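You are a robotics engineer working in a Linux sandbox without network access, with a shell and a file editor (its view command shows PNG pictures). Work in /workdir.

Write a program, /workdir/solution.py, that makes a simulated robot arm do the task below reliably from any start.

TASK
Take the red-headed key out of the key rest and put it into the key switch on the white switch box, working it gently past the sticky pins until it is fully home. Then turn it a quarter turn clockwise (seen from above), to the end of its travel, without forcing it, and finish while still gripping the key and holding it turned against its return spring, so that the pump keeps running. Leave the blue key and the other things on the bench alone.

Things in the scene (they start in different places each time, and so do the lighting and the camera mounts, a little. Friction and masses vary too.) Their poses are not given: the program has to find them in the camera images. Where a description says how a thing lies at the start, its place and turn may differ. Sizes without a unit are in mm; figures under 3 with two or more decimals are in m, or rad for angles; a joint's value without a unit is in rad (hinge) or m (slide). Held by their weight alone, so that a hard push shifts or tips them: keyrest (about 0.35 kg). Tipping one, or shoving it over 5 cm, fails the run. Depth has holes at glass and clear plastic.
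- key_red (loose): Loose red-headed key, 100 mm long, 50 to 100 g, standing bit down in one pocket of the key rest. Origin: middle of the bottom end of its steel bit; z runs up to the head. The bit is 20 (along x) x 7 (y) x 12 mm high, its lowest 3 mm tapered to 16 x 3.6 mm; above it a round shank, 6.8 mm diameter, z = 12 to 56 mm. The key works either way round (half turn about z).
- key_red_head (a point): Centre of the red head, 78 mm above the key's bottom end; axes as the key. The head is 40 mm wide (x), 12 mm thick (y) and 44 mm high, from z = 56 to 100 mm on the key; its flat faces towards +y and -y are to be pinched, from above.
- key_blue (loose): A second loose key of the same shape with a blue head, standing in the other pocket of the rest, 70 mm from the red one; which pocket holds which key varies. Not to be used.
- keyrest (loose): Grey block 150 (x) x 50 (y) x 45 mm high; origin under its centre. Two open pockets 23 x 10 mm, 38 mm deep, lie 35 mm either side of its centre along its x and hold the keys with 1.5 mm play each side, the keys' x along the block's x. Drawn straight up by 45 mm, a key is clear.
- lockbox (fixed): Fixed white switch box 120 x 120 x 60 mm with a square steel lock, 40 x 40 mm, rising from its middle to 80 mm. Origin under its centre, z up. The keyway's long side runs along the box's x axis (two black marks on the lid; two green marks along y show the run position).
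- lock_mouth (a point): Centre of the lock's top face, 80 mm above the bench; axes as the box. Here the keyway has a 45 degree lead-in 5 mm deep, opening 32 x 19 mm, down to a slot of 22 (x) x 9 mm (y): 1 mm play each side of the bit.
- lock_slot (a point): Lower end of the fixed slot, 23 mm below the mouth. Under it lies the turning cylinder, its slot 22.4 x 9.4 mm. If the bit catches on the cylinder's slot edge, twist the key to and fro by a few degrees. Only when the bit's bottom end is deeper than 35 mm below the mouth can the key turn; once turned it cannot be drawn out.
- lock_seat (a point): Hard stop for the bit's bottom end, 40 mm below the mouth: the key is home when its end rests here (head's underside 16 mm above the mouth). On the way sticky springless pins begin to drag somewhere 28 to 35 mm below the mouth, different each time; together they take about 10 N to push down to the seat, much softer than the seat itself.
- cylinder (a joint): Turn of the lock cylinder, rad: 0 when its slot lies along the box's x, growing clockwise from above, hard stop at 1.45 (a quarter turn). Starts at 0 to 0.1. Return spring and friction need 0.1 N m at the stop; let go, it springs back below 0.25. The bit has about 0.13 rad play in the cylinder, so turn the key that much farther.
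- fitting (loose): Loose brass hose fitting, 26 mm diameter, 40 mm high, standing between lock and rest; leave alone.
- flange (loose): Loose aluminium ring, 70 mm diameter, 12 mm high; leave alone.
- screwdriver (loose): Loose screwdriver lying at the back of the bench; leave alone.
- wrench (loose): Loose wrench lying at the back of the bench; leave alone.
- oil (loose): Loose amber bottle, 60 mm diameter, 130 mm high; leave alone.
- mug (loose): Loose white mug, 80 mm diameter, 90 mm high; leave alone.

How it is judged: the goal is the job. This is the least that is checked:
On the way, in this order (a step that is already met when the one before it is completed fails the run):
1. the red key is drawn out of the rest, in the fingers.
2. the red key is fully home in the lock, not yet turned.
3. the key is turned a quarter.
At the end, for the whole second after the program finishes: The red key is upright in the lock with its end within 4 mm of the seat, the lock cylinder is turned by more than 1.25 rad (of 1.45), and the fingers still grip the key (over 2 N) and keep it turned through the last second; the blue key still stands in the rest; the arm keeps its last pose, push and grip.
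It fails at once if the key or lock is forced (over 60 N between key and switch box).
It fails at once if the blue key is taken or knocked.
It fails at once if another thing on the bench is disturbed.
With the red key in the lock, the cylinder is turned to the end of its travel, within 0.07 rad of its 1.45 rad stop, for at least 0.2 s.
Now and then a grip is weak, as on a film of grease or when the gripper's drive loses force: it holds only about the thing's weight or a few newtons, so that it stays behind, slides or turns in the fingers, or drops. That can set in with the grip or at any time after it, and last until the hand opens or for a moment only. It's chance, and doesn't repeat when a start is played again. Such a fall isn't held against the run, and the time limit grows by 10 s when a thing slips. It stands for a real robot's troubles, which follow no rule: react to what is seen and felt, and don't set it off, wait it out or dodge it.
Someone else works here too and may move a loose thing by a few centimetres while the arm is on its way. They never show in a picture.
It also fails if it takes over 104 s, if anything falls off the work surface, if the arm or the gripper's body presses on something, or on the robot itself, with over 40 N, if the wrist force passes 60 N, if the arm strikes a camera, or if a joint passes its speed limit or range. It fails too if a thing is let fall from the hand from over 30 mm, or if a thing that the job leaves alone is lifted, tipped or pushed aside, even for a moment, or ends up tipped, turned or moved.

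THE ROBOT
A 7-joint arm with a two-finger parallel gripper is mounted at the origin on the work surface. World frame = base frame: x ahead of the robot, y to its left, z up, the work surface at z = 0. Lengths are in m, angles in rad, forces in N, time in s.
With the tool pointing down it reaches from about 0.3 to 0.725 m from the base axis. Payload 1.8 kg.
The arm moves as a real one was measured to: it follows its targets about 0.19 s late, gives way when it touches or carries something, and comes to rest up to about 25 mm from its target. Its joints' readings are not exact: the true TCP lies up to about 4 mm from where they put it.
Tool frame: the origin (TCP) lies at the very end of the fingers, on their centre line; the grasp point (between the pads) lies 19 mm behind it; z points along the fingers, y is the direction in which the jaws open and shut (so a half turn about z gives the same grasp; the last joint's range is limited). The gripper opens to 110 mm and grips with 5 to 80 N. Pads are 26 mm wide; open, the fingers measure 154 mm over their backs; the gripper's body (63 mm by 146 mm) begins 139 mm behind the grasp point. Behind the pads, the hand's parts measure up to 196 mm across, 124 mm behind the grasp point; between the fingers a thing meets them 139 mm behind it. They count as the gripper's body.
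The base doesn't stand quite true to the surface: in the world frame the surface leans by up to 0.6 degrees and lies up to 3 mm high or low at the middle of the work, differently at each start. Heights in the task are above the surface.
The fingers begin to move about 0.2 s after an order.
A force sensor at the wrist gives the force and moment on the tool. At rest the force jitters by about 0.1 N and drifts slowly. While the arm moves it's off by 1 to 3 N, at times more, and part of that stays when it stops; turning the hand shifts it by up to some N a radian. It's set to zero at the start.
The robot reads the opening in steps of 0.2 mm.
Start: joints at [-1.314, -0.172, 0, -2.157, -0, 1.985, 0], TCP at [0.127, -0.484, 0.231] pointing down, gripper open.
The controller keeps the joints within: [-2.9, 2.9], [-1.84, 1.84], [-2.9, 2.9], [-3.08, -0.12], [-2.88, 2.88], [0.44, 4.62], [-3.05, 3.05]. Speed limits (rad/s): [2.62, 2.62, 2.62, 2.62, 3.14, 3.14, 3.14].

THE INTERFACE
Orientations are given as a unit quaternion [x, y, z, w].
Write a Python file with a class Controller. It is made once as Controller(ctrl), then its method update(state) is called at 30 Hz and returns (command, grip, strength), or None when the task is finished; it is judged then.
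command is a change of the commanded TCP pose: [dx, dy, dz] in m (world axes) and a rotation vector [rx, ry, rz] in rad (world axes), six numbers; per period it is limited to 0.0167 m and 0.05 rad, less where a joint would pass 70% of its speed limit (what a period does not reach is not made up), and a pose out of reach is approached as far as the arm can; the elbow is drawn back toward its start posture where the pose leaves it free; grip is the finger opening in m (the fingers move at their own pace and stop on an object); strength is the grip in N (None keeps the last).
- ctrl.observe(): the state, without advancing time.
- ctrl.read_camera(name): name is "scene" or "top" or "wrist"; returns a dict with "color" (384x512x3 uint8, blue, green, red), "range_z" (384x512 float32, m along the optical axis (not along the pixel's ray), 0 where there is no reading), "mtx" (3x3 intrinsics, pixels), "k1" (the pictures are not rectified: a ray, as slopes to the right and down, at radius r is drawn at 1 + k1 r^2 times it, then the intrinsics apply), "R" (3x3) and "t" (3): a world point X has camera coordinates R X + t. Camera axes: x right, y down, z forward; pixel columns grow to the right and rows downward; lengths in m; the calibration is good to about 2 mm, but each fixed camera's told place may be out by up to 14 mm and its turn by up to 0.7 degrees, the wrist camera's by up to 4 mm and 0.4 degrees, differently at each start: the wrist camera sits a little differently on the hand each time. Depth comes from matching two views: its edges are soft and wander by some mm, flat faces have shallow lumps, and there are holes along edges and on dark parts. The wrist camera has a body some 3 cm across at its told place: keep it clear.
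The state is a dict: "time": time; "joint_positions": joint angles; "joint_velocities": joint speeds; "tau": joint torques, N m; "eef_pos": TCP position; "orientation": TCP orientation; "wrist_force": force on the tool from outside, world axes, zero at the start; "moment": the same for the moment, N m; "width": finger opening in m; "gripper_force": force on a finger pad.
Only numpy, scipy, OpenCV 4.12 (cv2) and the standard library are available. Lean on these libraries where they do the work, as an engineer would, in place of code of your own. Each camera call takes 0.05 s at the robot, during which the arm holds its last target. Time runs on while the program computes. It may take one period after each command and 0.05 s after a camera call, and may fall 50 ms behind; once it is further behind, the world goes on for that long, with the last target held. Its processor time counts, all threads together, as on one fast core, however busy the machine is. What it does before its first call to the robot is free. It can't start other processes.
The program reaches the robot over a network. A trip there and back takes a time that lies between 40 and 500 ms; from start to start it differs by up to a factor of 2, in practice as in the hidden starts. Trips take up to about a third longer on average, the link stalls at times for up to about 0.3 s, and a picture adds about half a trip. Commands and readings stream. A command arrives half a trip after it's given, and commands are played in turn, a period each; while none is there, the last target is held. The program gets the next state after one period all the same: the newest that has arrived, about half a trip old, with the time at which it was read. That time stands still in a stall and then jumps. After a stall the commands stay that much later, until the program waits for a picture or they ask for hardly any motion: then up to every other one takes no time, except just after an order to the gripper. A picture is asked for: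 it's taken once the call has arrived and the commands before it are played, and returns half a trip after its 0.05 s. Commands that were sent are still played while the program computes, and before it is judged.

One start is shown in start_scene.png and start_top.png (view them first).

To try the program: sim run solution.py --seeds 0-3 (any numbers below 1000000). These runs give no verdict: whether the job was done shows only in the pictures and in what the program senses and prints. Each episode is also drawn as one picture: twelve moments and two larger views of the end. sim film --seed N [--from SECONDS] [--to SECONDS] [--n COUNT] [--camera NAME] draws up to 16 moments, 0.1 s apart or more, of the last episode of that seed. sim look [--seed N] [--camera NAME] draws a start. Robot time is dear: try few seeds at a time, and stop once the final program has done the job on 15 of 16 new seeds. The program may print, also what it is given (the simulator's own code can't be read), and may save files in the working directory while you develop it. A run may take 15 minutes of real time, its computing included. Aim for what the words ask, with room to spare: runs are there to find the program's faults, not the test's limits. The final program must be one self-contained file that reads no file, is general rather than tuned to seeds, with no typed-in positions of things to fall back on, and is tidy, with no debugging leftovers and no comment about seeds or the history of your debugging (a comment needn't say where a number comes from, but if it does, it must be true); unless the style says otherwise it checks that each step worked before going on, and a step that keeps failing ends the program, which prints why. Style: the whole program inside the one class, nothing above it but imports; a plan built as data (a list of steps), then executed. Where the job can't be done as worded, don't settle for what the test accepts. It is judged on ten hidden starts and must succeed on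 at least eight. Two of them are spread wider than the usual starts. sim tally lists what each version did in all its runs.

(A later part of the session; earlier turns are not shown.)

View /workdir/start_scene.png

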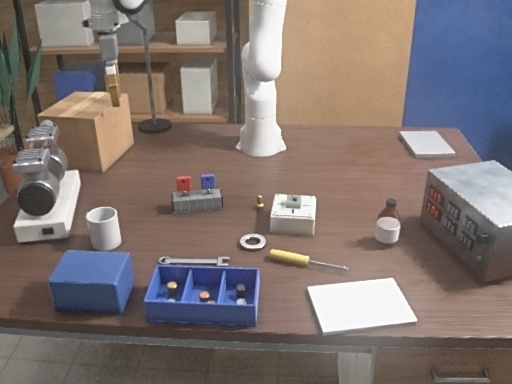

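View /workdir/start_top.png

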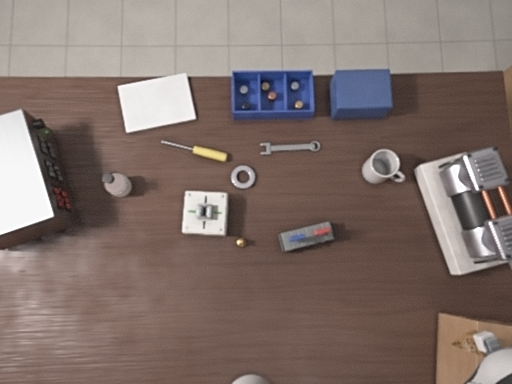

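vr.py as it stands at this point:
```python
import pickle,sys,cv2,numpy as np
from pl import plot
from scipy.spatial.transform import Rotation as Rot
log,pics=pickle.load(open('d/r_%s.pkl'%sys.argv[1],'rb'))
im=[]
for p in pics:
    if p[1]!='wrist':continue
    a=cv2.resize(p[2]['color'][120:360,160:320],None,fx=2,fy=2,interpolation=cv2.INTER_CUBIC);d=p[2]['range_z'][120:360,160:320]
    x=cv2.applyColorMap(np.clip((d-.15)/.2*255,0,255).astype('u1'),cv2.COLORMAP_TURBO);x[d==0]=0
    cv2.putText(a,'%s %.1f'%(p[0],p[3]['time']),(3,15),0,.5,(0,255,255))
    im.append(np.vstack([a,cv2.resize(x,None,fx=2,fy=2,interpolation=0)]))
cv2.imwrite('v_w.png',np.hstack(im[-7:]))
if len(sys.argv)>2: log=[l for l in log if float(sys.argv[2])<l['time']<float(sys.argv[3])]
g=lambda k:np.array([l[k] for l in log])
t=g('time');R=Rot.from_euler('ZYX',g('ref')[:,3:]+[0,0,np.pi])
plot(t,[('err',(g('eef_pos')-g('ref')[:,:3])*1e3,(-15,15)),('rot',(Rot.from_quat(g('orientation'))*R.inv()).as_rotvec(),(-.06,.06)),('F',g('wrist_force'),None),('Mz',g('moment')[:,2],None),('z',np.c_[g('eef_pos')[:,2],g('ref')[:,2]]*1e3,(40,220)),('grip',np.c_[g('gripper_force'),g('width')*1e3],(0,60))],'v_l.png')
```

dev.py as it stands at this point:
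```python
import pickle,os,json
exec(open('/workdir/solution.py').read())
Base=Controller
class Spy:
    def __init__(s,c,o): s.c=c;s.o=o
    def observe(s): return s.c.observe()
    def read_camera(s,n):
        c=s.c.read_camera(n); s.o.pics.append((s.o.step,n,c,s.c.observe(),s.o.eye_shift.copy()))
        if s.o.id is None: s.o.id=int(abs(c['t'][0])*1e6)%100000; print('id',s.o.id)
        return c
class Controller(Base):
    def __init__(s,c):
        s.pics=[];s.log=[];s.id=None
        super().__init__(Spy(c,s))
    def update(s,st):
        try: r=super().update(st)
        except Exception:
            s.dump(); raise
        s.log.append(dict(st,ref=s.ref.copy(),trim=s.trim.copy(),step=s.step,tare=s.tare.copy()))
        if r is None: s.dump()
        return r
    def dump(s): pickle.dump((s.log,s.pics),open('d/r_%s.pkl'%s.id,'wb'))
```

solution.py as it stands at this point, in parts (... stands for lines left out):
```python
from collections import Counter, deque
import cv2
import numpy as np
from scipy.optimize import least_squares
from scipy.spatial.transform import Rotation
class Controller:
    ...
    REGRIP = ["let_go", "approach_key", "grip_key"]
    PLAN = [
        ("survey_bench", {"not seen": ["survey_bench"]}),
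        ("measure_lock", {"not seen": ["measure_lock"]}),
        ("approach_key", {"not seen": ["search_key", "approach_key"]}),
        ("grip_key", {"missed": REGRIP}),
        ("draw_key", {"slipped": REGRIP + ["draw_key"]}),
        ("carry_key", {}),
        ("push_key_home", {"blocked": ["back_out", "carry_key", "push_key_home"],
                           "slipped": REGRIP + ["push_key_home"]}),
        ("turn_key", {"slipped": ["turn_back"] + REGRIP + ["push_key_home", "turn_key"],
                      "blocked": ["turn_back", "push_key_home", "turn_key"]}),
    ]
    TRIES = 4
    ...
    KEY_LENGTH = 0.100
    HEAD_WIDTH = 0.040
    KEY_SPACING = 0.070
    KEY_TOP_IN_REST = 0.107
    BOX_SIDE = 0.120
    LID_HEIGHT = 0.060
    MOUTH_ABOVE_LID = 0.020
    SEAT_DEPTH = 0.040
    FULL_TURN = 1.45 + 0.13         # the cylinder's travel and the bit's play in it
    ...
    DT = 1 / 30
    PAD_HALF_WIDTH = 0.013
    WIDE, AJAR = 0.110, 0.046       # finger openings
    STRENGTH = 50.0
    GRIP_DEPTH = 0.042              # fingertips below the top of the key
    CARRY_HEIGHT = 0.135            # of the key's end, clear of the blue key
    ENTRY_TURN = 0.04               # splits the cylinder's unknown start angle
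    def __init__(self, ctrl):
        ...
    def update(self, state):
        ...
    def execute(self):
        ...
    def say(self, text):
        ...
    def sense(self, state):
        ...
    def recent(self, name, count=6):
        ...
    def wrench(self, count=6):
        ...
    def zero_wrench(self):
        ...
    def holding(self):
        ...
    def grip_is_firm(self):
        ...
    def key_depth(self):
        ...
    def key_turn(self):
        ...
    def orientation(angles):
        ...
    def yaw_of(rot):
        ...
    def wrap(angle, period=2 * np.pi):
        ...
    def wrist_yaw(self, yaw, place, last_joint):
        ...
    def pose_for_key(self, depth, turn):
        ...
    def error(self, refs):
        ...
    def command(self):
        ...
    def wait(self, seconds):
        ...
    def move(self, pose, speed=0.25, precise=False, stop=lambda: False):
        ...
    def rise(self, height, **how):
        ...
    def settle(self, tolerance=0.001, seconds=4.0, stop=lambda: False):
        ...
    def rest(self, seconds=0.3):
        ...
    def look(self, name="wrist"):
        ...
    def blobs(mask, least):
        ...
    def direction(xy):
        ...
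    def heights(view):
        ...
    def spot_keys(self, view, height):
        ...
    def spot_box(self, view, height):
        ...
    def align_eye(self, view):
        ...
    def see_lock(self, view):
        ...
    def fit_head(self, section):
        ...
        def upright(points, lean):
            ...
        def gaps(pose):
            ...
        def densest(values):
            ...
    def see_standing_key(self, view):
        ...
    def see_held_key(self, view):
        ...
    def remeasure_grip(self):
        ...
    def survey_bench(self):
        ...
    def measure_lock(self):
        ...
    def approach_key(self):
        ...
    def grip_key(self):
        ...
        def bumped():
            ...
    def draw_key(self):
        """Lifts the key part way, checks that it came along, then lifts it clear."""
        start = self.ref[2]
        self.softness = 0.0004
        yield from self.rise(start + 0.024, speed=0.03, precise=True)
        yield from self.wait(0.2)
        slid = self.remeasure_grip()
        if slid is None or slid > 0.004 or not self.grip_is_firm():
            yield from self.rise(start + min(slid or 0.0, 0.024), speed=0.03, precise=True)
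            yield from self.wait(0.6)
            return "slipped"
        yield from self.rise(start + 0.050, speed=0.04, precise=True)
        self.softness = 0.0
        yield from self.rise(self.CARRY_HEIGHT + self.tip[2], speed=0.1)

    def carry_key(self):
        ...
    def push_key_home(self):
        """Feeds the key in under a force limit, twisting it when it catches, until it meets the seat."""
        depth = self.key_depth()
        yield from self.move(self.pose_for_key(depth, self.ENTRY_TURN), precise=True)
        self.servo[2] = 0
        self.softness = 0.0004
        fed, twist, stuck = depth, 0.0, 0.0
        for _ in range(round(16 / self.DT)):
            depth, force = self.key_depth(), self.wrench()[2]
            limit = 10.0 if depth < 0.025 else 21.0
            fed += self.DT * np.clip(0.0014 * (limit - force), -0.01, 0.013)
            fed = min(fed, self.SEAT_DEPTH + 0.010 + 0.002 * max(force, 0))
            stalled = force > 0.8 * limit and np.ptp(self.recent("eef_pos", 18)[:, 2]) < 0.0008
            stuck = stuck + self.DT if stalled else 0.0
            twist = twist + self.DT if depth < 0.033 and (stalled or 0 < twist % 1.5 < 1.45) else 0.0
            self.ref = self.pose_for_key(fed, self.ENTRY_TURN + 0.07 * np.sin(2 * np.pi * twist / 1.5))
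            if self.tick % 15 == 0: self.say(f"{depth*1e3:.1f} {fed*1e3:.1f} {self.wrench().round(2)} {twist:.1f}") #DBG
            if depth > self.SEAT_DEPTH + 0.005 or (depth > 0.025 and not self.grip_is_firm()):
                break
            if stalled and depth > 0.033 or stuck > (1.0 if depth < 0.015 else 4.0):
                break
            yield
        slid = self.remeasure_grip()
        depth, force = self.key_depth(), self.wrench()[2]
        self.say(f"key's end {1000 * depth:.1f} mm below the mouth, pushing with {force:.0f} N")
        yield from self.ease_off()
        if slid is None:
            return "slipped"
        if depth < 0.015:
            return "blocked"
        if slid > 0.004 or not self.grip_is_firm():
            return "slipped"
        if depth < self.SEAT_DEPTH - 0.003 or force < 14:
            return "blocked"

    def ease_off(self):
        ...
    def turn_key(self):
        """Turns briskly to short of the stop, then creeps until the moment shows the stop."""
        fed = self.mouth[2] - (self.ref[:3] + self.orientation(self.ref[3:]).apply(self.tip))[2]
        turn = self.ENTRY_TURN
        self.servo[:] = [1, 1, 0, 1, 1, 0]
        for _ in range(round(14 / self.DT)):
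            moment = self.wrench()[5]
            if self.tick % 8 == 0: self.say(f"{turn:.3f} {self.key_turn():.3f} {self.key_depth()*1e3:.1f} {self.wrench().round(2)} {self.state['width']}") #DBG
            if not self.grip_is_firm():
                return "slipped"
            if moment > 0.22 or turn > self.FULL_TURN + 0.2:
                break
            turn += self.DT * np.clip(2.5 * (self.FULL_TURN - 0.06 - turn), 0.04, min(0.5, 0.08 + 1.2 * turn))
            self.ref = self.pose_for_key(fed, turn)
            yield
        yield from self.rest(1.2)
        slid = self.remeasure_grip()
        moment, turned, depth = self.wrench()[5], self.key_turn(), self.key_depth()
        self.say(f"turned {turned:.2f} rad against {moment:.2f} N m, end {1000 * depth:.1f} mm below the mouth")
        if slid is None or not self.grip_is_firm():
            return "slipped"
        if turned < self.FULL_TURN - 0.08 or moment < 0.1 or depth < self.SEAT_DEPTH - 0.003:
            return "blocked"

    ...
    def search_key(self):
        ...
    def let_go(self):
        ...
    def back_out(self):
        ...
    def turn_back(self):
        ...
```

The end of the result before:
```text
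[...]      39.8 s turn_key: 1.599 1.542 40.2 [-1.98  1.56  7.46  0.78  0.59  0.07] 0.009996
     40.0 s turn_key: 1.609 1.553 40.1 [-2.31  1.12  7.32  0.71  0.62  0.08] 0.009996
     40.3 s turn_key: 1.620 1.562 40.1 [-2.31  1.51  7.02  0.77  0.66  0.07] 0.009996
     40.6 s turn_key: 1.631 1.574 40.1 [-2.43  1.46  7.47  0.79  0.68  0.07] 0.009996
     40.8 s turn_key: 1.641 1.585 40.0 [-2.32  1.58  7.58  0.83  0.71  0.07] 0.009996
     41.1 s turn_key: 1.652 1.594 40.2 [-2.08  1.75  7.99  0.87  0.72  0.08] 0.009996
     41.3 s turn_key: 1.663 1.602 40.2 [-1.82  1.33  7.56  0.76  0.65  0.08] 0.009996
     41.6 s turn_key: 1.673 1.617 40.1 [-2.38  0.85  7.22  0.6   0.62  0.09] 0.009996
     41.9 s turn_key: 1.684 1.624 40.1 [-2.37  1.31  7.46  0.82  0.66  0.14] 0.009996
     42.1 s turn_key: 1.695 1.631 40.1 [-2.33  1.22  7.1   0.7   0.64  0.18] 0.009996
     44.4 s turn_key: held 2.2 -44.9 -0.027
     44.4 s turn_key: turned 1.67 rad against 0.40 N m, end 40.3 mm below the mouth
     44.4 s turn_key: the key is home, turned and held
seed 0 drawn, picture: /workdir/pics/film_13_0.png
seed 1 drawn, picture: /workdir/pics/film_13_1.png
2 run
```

```bash
cd /workdir; python3 vr.py 26361
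```

View /workdir/v_l.png

View /workdir/pics/film_13_1.png

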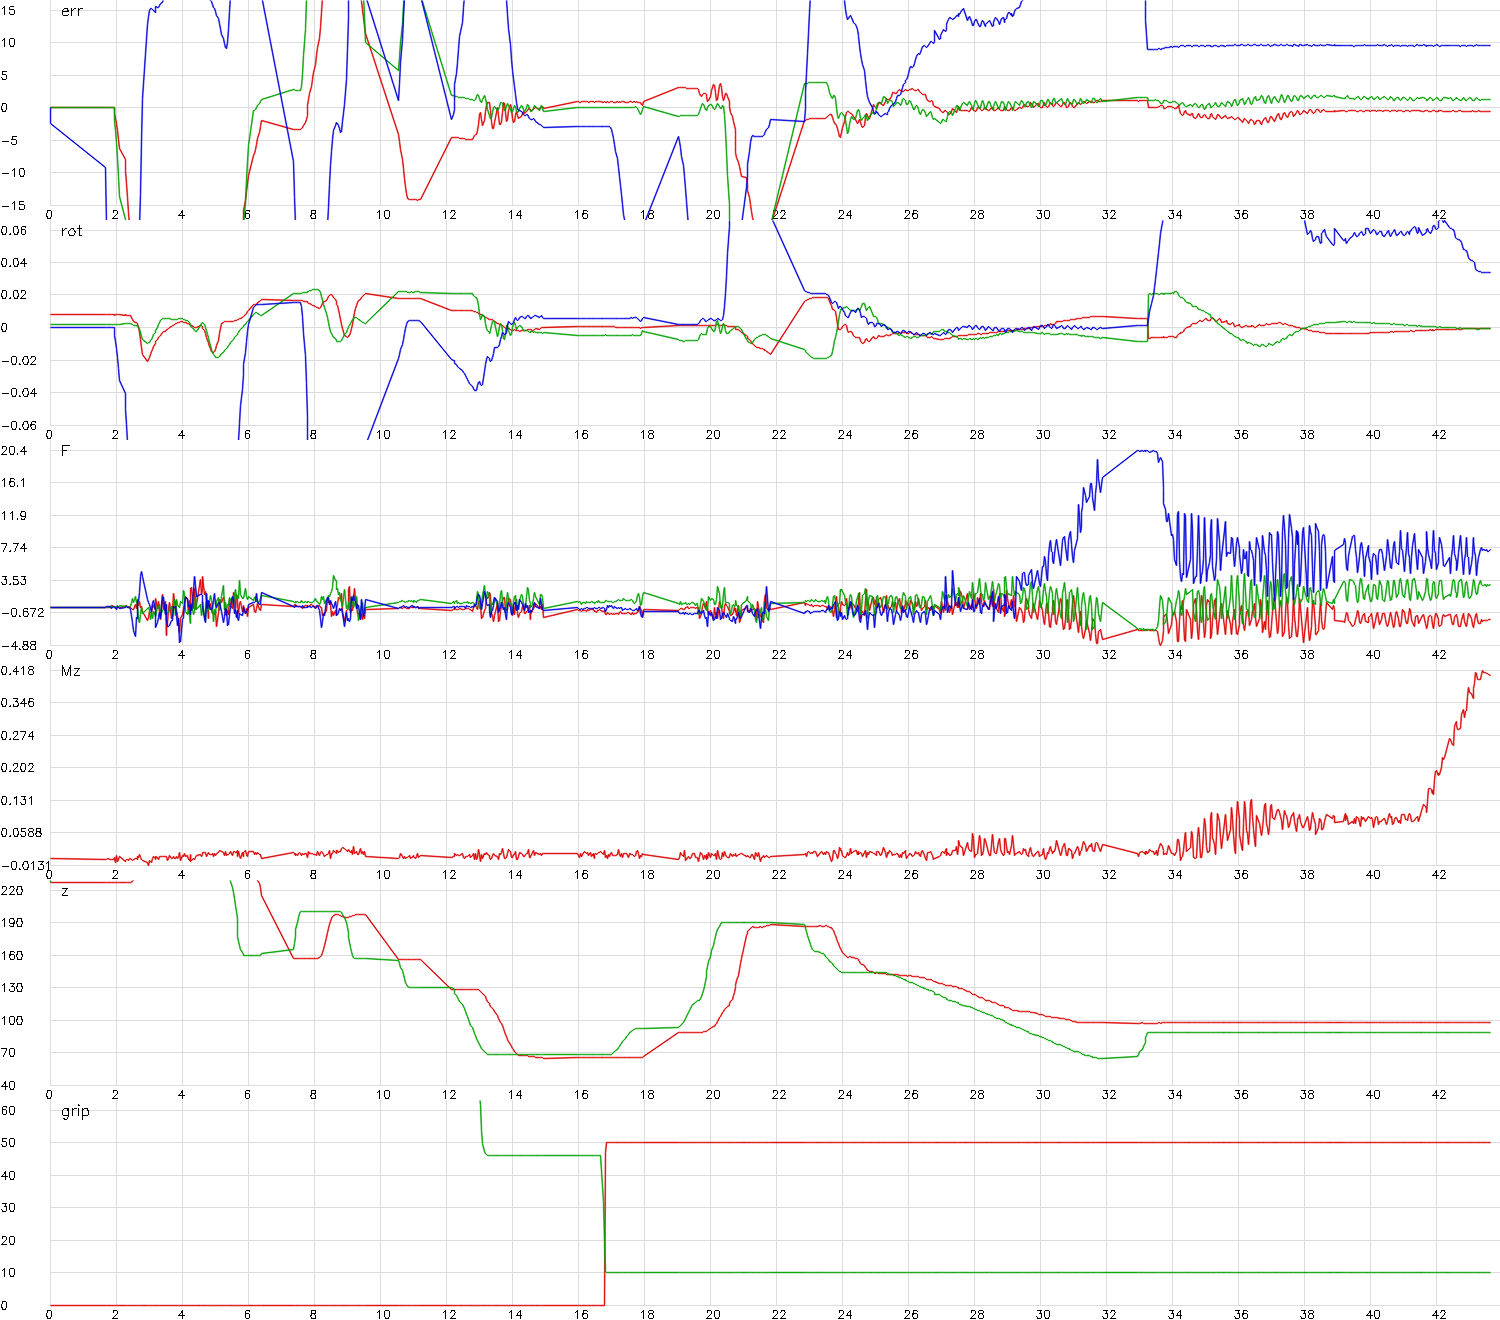

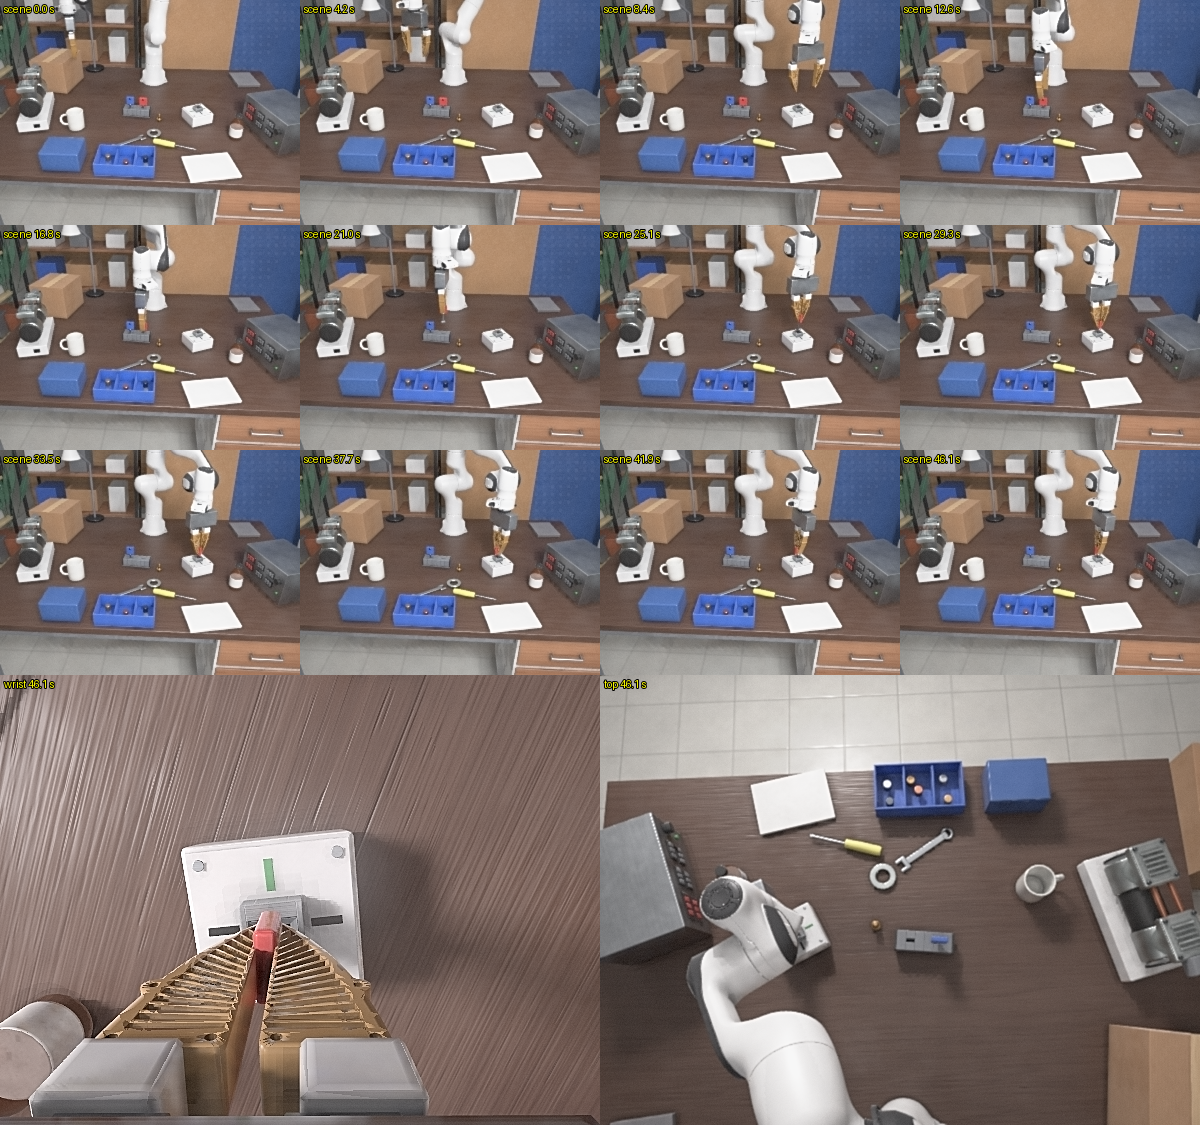

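```bash
cd /workdir; python3 - <<'E'
s=open('solution.py').read()
def rep(a,b):
    global s
    assert s.count(a)==1,a
    s=s.replace(a,b)
rep('''        slid = self.remeasure_grip()
        depth, force = self.key_depth(), self.wrench()[2]
        self.say(f"key's end {1000 * depth:.1f} mm below the mouth, pushing with {force:.0f} N")
        yield from self.ease_off()
''','''        yield from self.ease_off()
        slid = self.remeasure_grip()
        depth = self.key_depth()
        self.say(f"key's end {1000 * depth:.1f} mm below the mouth after a push of {force:.0f} N")
''')
rep('''12):
            yield
''','''12):
            yield
        yield from self.wait(0.2)
''')
rep('''        turn = self.ENTRY_TURN
''','''        turn, spring = self.ENTRY_TURN, 0.1
''')
rep('''            if moment > 0.22 or turn > self.FULL_TURN + 0.2:
                break
            turn += self.DT * np.clip(2.5 * (self.FULL_TURN - 0.06 - turn), 0.04, min(0.5, 0.08 + 1.2 * turn))
''','''            near_stop = self.key_turn() > self.FULL_TURN - 0.06
            if not near_stop:
                spring += 0.15 * (moment - spring)
            if moment > (spring + 0.05 if near_stop else 0.25) or turn > self.FULL_TURN + 0.2:
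                break
            turn += self.DT * np.clip(2.5 * (self.FULL_TURN + 0.01 - turn), 0.025, min(0.5, 0.08 + 1.2 * turn))
''')
rep("moment < 0.1 or","moment < spring + 0.02 or")
rep("self.tick % 8 == 0","self.tick % 30 == 0")
rep("self.tick % 15 == 0","self.tick % 30 == 0")
open('solution.py','w').write(s)
E
sim run dev.py --seeds 2-9 > o.txt; grep -v -E "array|turn_key: [0-9]|push_key_home: -?[0-9]" o.txt
```

```text
seed 2: ran (47.59 s, 0.15 s of it while the program computed)
  peaks (forces smoothed over 0.04 s; joint_speed as a share of its limit): {'wrist_N': 21.57, 'joint_speed': 0.22}
  printed:
    id 27330
     12.1 s grip_key: settle 1.0 [ 0.   0.6  1.8 -0.6  5.3  6. ]
     13.1 s grip_key: offset [ 0.17242412 -2.16753742 -1.42718063]
     14.6 s grip_key: settle 1.1 [-0.4 -0.6  1.2 -2.9  2.   6.8]
     15.5 s grip_key: offset [ 0.00689562 -0.46331597 -1.35953186]
     18.2 s draw_key: held -0.0 -43.4 0.012
     23.1 s carry_key: held 0.4 -43.4 0.012
     28.4 s carry_key: settle 4.0 [-1.1  0.9  0.6  2.5  3.1  1.3]
     36.9 s push_key_home: held 0.3 -43.6 -0.001
     36.9 s push_key_home: key's end 40.2 mm below the mouth after a push of 17 N
     46.0 s turn_key: held 1.0 -43.5 -0.013
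     46.0 s turn_key: turned 1.63 rad against 0.24 N m, end 40.2 mm below the mouth
     46.0 s turn_key: the key is home, turned and held
seed 3: ran (47.56 s, 0.16 s of it while the program computed)
  peaks (forces smoothed over 0.04 s; joint_speed as a share of its limit): {'wrist_N': 20.65, 'joint_speed': 0.25}
  printed:
    id 13107
     14.5 s grip_key: settle 1.3 [ 0.6 -0.1  2.3  5.6  0.9  1.9]
     15.7 s grip_key: offset [-0.907482    1.81425976 -1.9531648 ]
     18.4 s draw_key: held -1.0 -42.1 0.009
     23.2 s carry_key: held -1.2 -42.1 0.007
     28.4 s carry_key: settle 4.0 [-1.2  0.7  0.9  3.2  1.9 -1.4]
     36.5 s push_key_home: held -0.8 -42.3 -0.011
     36.5 s push_key_home: key's end 40.1 mm below the mouth after a push of 17 N
     46.0 s turn_key: held -0.9 -42.2 -0.007
     46.0 s turn_key: turned 1.64 rad against 0.21 N m, end 40.1 mm below the mouth
     46.0 s turn_key: the key is home, turned and held
seed 4: ran (46.8 s, 0.15 s of it while the program computed)
  peaks (forces smoothed over 0.04 s; joint_speed as a share of its limit): {'wrist_N': 20.59, 'joint_speed': 0.22}
  printed:
    id 49007
     14.2 s grip_key: settle 3.1 [-0.9  0.3  1.3  0.6  1.8 -0.4]
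     15.2 s grip_key: offset [ 1.51538894 -1.50823116 -0.82088068]
     17.7 s draw_key: held 1.4 -42.9 -0.006
     22.1 s carry_key: held 1.8 -42.9 0.002
     27.3 s carry_key: settle 4.0 [-1.1  0.3  0.5  0.2  2.8 -0.1]
     35.9 s push_key_home: held 1.7 -43.1 -0.007
     35.9 s push_key_home: key's end 40.4 mm below the mouth after a push of 17 N
     45.3 s turn_key: held 1.6 -43.1 -0.016
     45.3 s turn_key: turned 1.64 rad against 0.21 N m, end 40.4 mm below the mouth
     45.3 s turn_key: the key is home, turned and held
seed 5: ran (63.08 s, 0.2 s of it while the program computed)
  peaks (forces smoothed over 0.04 s; joint_speed as a share of its limit): {'wrist_N': 21.56, 'joint_speed': 0.26}
  printed:
    id 7925
     14.9 s grip_key: settle 1.2 [ 0.7  0.4  2.   7.8 -0.5  4.7]
     16.0 s grip_key: offset [-2.48908059  1.28020383 -2.20044609]
     18.9 s draw_key: held -2.0 -44.2 0.000
     23.4 s carry_key: held -2.6 -43.4 0.026
     28.6 s carry_key: settle 4.0 [-1.1 -0.7  1.  -1.2  0.5 -2.2]
     33.9 s push_key_home: held -2.7 -45.1 0.008
     33.9 s push_key_home: key's end 30.0 mm below the mouth after a push of 0 N
     33.9 s push_key_home: slipped, trying again
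     43.8 s grip_key: settle 3.6 [-0.9  0.5  0.   1.9  3.1 -1. ]
     44.9 s grip_key: offset [-1.37217625 -0.61632659  0.1519858 ]
     51.4 s push_key_home: held -1.5 -41.9 -0.035
     51.4 s push_key_home: key's end 40.1 mm below the mouth after a push of 17 N
     61.4 s turn_key: held -1.2 -42.1 -0.059
     61.4 s turn_key: turned 1.65 rad against 0.21 N m, end 40.2 mm below the mouth
     61.4 s turn_key: the key is home, turned and held
seed 6: ran (42.54 s, 0.12 s of it while the program computed)
  peaks (forces smoothed over 0.04 s; joint_speed as a share of its limit): {'wrist_N': 21.62, 'joint_speed': 0.23}
  printed:
    id 34041
     13.8 s grip_key: settle 3.1 [-0.9 -0.4  1.3  0.9  2.1  1.5]
     14.9 s grip_key: offset [ 1.11501252 -1.71129119 -0.84632135]
     17.5 s draw_key: held 0.7 -42.9 -0.008
     21.9 s carry_key: held 0.8 -43.0 -0.008
     24.5 s carry_key: settle 1.4 [ 0.6  0.3  0.3  5.3  2.  11. ]
     31.9 s push_key_home: held 1.3 -43.1 -0.024
     31.9 s push_key_home: key's end 40.6 mm below the mouth after a push of 17 N
     41.0 s turn_key: held 1.1 -43.0 -0.021
     41.0 s turn_key: turned 1.63 rad against 0.22 N m, end 40.6 mm below the mouth
     41.0 s turn_key: the key is home, turned and held
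seed 7: ran (43.38 s, 0.17 s of it while the program computed)
  peaks (forces smoothed over 0.04 s; joint_speed as a share of its limit): {'wrist_N': 20.55, 'joint_speed': 0.25}
  printed:
    id 63323
     15.4 s grip_key: settle 3.8 [-0.9  0.8  1.1  2.5  1.8  3.5]
     16.4 s grip_key: offset [-0.97957421  0.560692   -0.78284613]
     18.7 s draw_key: held -0.9 -42.9 -0.001
     22.5 s carry_key: held -1.0 -42.9 -0.004
     25.2 s carry_key: settle 1.5 [-0.6 -0.4 -0.2 -6.1  2.7 -1.4]
     32.9 s push_key_home: held -0.9 -43.0 -0.017
     32.9 s push_key_home: key's end 39.9 mm below the mouth after a push of 17 N
     41.9 s turn_key: held -0.7 -42.9 -0.007
     41.9 s turn_key: turned 1.64 rad against 0.19 N m, end 40.0 mm below the mouth
     41.9 s turn_key: the key is home, turned and held
seed 8: ran (40.39 s, 0.17 s of it while the program computed)
  peaks (forces smoothed over 0.04 s; joint_speed as a share of its limit): {'wrist_N': 21.04, 'joint_speed': 0.22}
  printed:
    id 46326
     13.0 s grip_key: settle 2.4 [-0.9  0.1  1.8 -0.7  3.3 -1.1]
     14.0 s grip_key: offset [ 1.07968438 -1.44943421 -1.52220104]
     16.4 s draw_key: held 1.3 -43.6 -0.017
     20.2 s carry_key: held 1.2 -43.5 -0.006
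     22.3 s carry_key: settle 0.9 [-0.6  0.1  0.4 -1.8 -3.9  0.5]
     30.2 s push_key_home: held 1.4 -43.7 -0.022
     30.2 s push_key_home: key's end 39.5 mm below the mouth after a push of 17 N
     38.9 s turn_key: held 1.6 -43.7 -0.028
     38.9 s turn_key: turned 1.63 rad against 0.22 N m, end 39.6 mm below the mouth
     38.9 s turn_key: the key is home, turned and held
seed 9: ran (50.3 s, 0.11 s of it while the program computed)
  peaks (forces smoothed over 0.04 s; joint_speed as a share of its limit): {'wrist_N': 21.01, 'joint_speed': 0.24}
  printed:
    id 6121
     17.3 s grip_key: settle 4.0 [-0.7  0.8  1.   3.   0.4 -0.5]
     18.5 s grip_key: offset [-2.30288697  0.11847005 -0.47130776]
     21.4 s draw_key: held -2.8 -42.6 0.016
     25.5 s carry_key: held -2.4 -42.5 0.018
     30.8 s carry_key: settle 4.0 [-1.  -0.4  0.9 -1.5 -1.2 -4.4]
     39.4 s push_key_home: held -2.5 -42.7 0.004
     39.4 s push_key_home: key's end 40.1 mm below the mouth after a push of 17 N
     48.7 s turn_key: held -2.0 -42.6 0.008
     48.7 s turn_key: turned 1.63 rad against 0.23 N m, end 40.2 mm below the mouth
     48.7 s turn_key: the key is home, turned and held
seed 2 drawn, picture: /workdir/pics/film_21_2.png
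seed 3 drawn, picture: /workdir/pics/film_21_3.png
seed 4 drawn, picture: /workdir/pics/film_21_4.png
seed 5 drawn, picture: /workdir/pics/film_21_5.png
seed 6 drawn, picture: /workdir/pics/film_21_6.png
seed 7 drawn, picture: /workdir/pics/film_21_7.png
seed 8 drawn, picture: /workdir/pics/film_21_8.png
seed 9 drawn, picture: /workdir/pics/film_21_9.png
8 run
```

```bash
cd /workdir; sed -n '/^seed 5: /,/^seed 6: /p' o.txt; python3 vr.py 7925 15 62
```

View /workdir/v_l.png

View /workdir/v_w.png

```text
seed 5: ran (63.08 s, 0.2 s of it while the program computed)
  peaks (forces smoothed over 0.04 s; joint_speed as a share of its limit): {'wrist_N': 21.56, 'joint_speed': 0.26}
  printed:
    id 7925
     11.0 s approach_key: key [ 0.46642388 -0.24706651  0.10489726] -2.043 (array([-0.00127808, -0.00048871]), np.float64(-0.008006832549663254))
     12.4 s approach_key: key [ 0.46707828 -0.24654733  0.10478626] -2.049 (array([-0.00171579, -0.0004337 ]), np.float64(-0.003351754975781264))
     14.9 s grip_key: settle 1.2 [ 0.7  0.4  2.   7.8 -0.5  4.7]
     16.0 s grip_key: key [ 0.46727102 -0.24436744  0.10453474] -2.021 (array([-0.00276612, -0.00042872]), np.float64(0.015158962971268623))
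     16.0 s grip_key: offset [-2.48908059  1.28020383 -2.20044609]
     18.9 s draw_key: held -2.0 -44.2 0.000
     23.4 s carry_key: held -2.6 -43.4 0.026
     28.6 s carry_key: settle 4.0 [-1.1 -0.7  1.  -1.2  0.5 -2.2]
     29.6 s push_key_home: -4.7 4.7 [ 0.17  0.01  0.03  0.01 -0.03  0.01] 0.0
     30.7 s push_key_home: 3.5 17.7 [ 0.14  0.29  0.54 -0.01  0.02 -0.  ] 0.0
     31.7 s push_key_home: 15.8 30.6 [ 0.11  0.11 -0.14  0.28 -0.1   0.  ] 0.0
     33.9 s push_key_home: held -2.7 -45.1 0.008
     33.9 s push_key_home: key's end 30.0 mm below the mouth after a push of 0 N
     33.9 s push_key_home: slipped, trying again
     37.2 s approach_key: key [0.45787237 0.18332368 0.14905972] -0.278 (array([-0.00126406, -0.000498  ]), np.float64(-0.051684722701927165))
     38.8 s approach_key: key [0.45756346 0.18338698 0.14898113] -0.264 (array([-0.00165677, -0.00055856]), np.float64(-0.04111148333639221))
     43.8 s grip_key: settle 3.6 [-0.9  0.5  0.   1.9  3.1 -1. ]
     44.9 s grip_key: key [0.45693279 0.1842369  0.14883149] -0.239 (array([-0.00246999, -0.00053581]), np.float64(-0.0355177784326779))
     44.9 s grip_key: offset [-1.37217625 -0.61632659  0.1519858 ]
     47.1 s push_key_home: 32.9 44.2 [-0.17  0.28  2.07  0.24  0.01 -0.01] 0.0
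     48.1 s push_key_home: 35.5 57.2 [-0.11 -0.01  6.65 -0.01  0.09  0.  ] 0.0
     49.1 s push_key_home: 40.6 68.3 [-6.700e-01 -4.100e-01  1.133e+01 -1.600e-01  2.200e-01  1.000e-02] 0.0
     51.4 s push_key_home: held -1.5 -41.9 -0.035
     51.4 s push_key_home: key's end 40.1 mm below the mouth after a push of 17 N
     52.1 s turn_key: 0.158 0.038 40.2 [ 3.49 -0.47  2.18 -0.13 -1.39 -0.02] 0.009792
     53.1 s turn_key: 0.588 0.230 40.3 [-0.09 -0.7   5.51 -0.23 -0.16  0.02] 0.009792
     54.0 s turn_key: 1.088 0.639 40.2 [ 1.23 -0.8   4.74 -0.31 -0.47  0.03] 0.009792
     55.0 s turn_key: 1.519 1.093 40.3 [ 0.66  0.7   6.47  0.28 -0.29  0.06] 0.009792
     56.0 s turn_key: 1.586 1.478 40.4 [ 0.18  1.94  6.53  0.8  -0.12  0.07] 0.009792
     57.0 s turn_key: 1.611 1.570 40.4 [ 0.21  2.63  6.24  1.02 -0.04  0.06] 0.009792
     58.1 s turn_key: 1.636 1.598 40.3 [ 0.38  2.11  5.07  0.83 -0.17  0.07] 0.009792
     59.1 s turn_key: 1.661 1.623 40.3 [ 0.14  1.92  5.75  0.87 -0.12  0.1 ] 0.009792
     61.4 s turn_key: held -1.2 -42.1 -0.059
     61.4 s turn_key: turned 1.65 rad against 0.21 N m, end 40.2 mm below the mouth
     61.4 s turn_key: the key is home, turned and held
seed 6: ran (42.54 s, 0.12 s of it while the program computed)
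```

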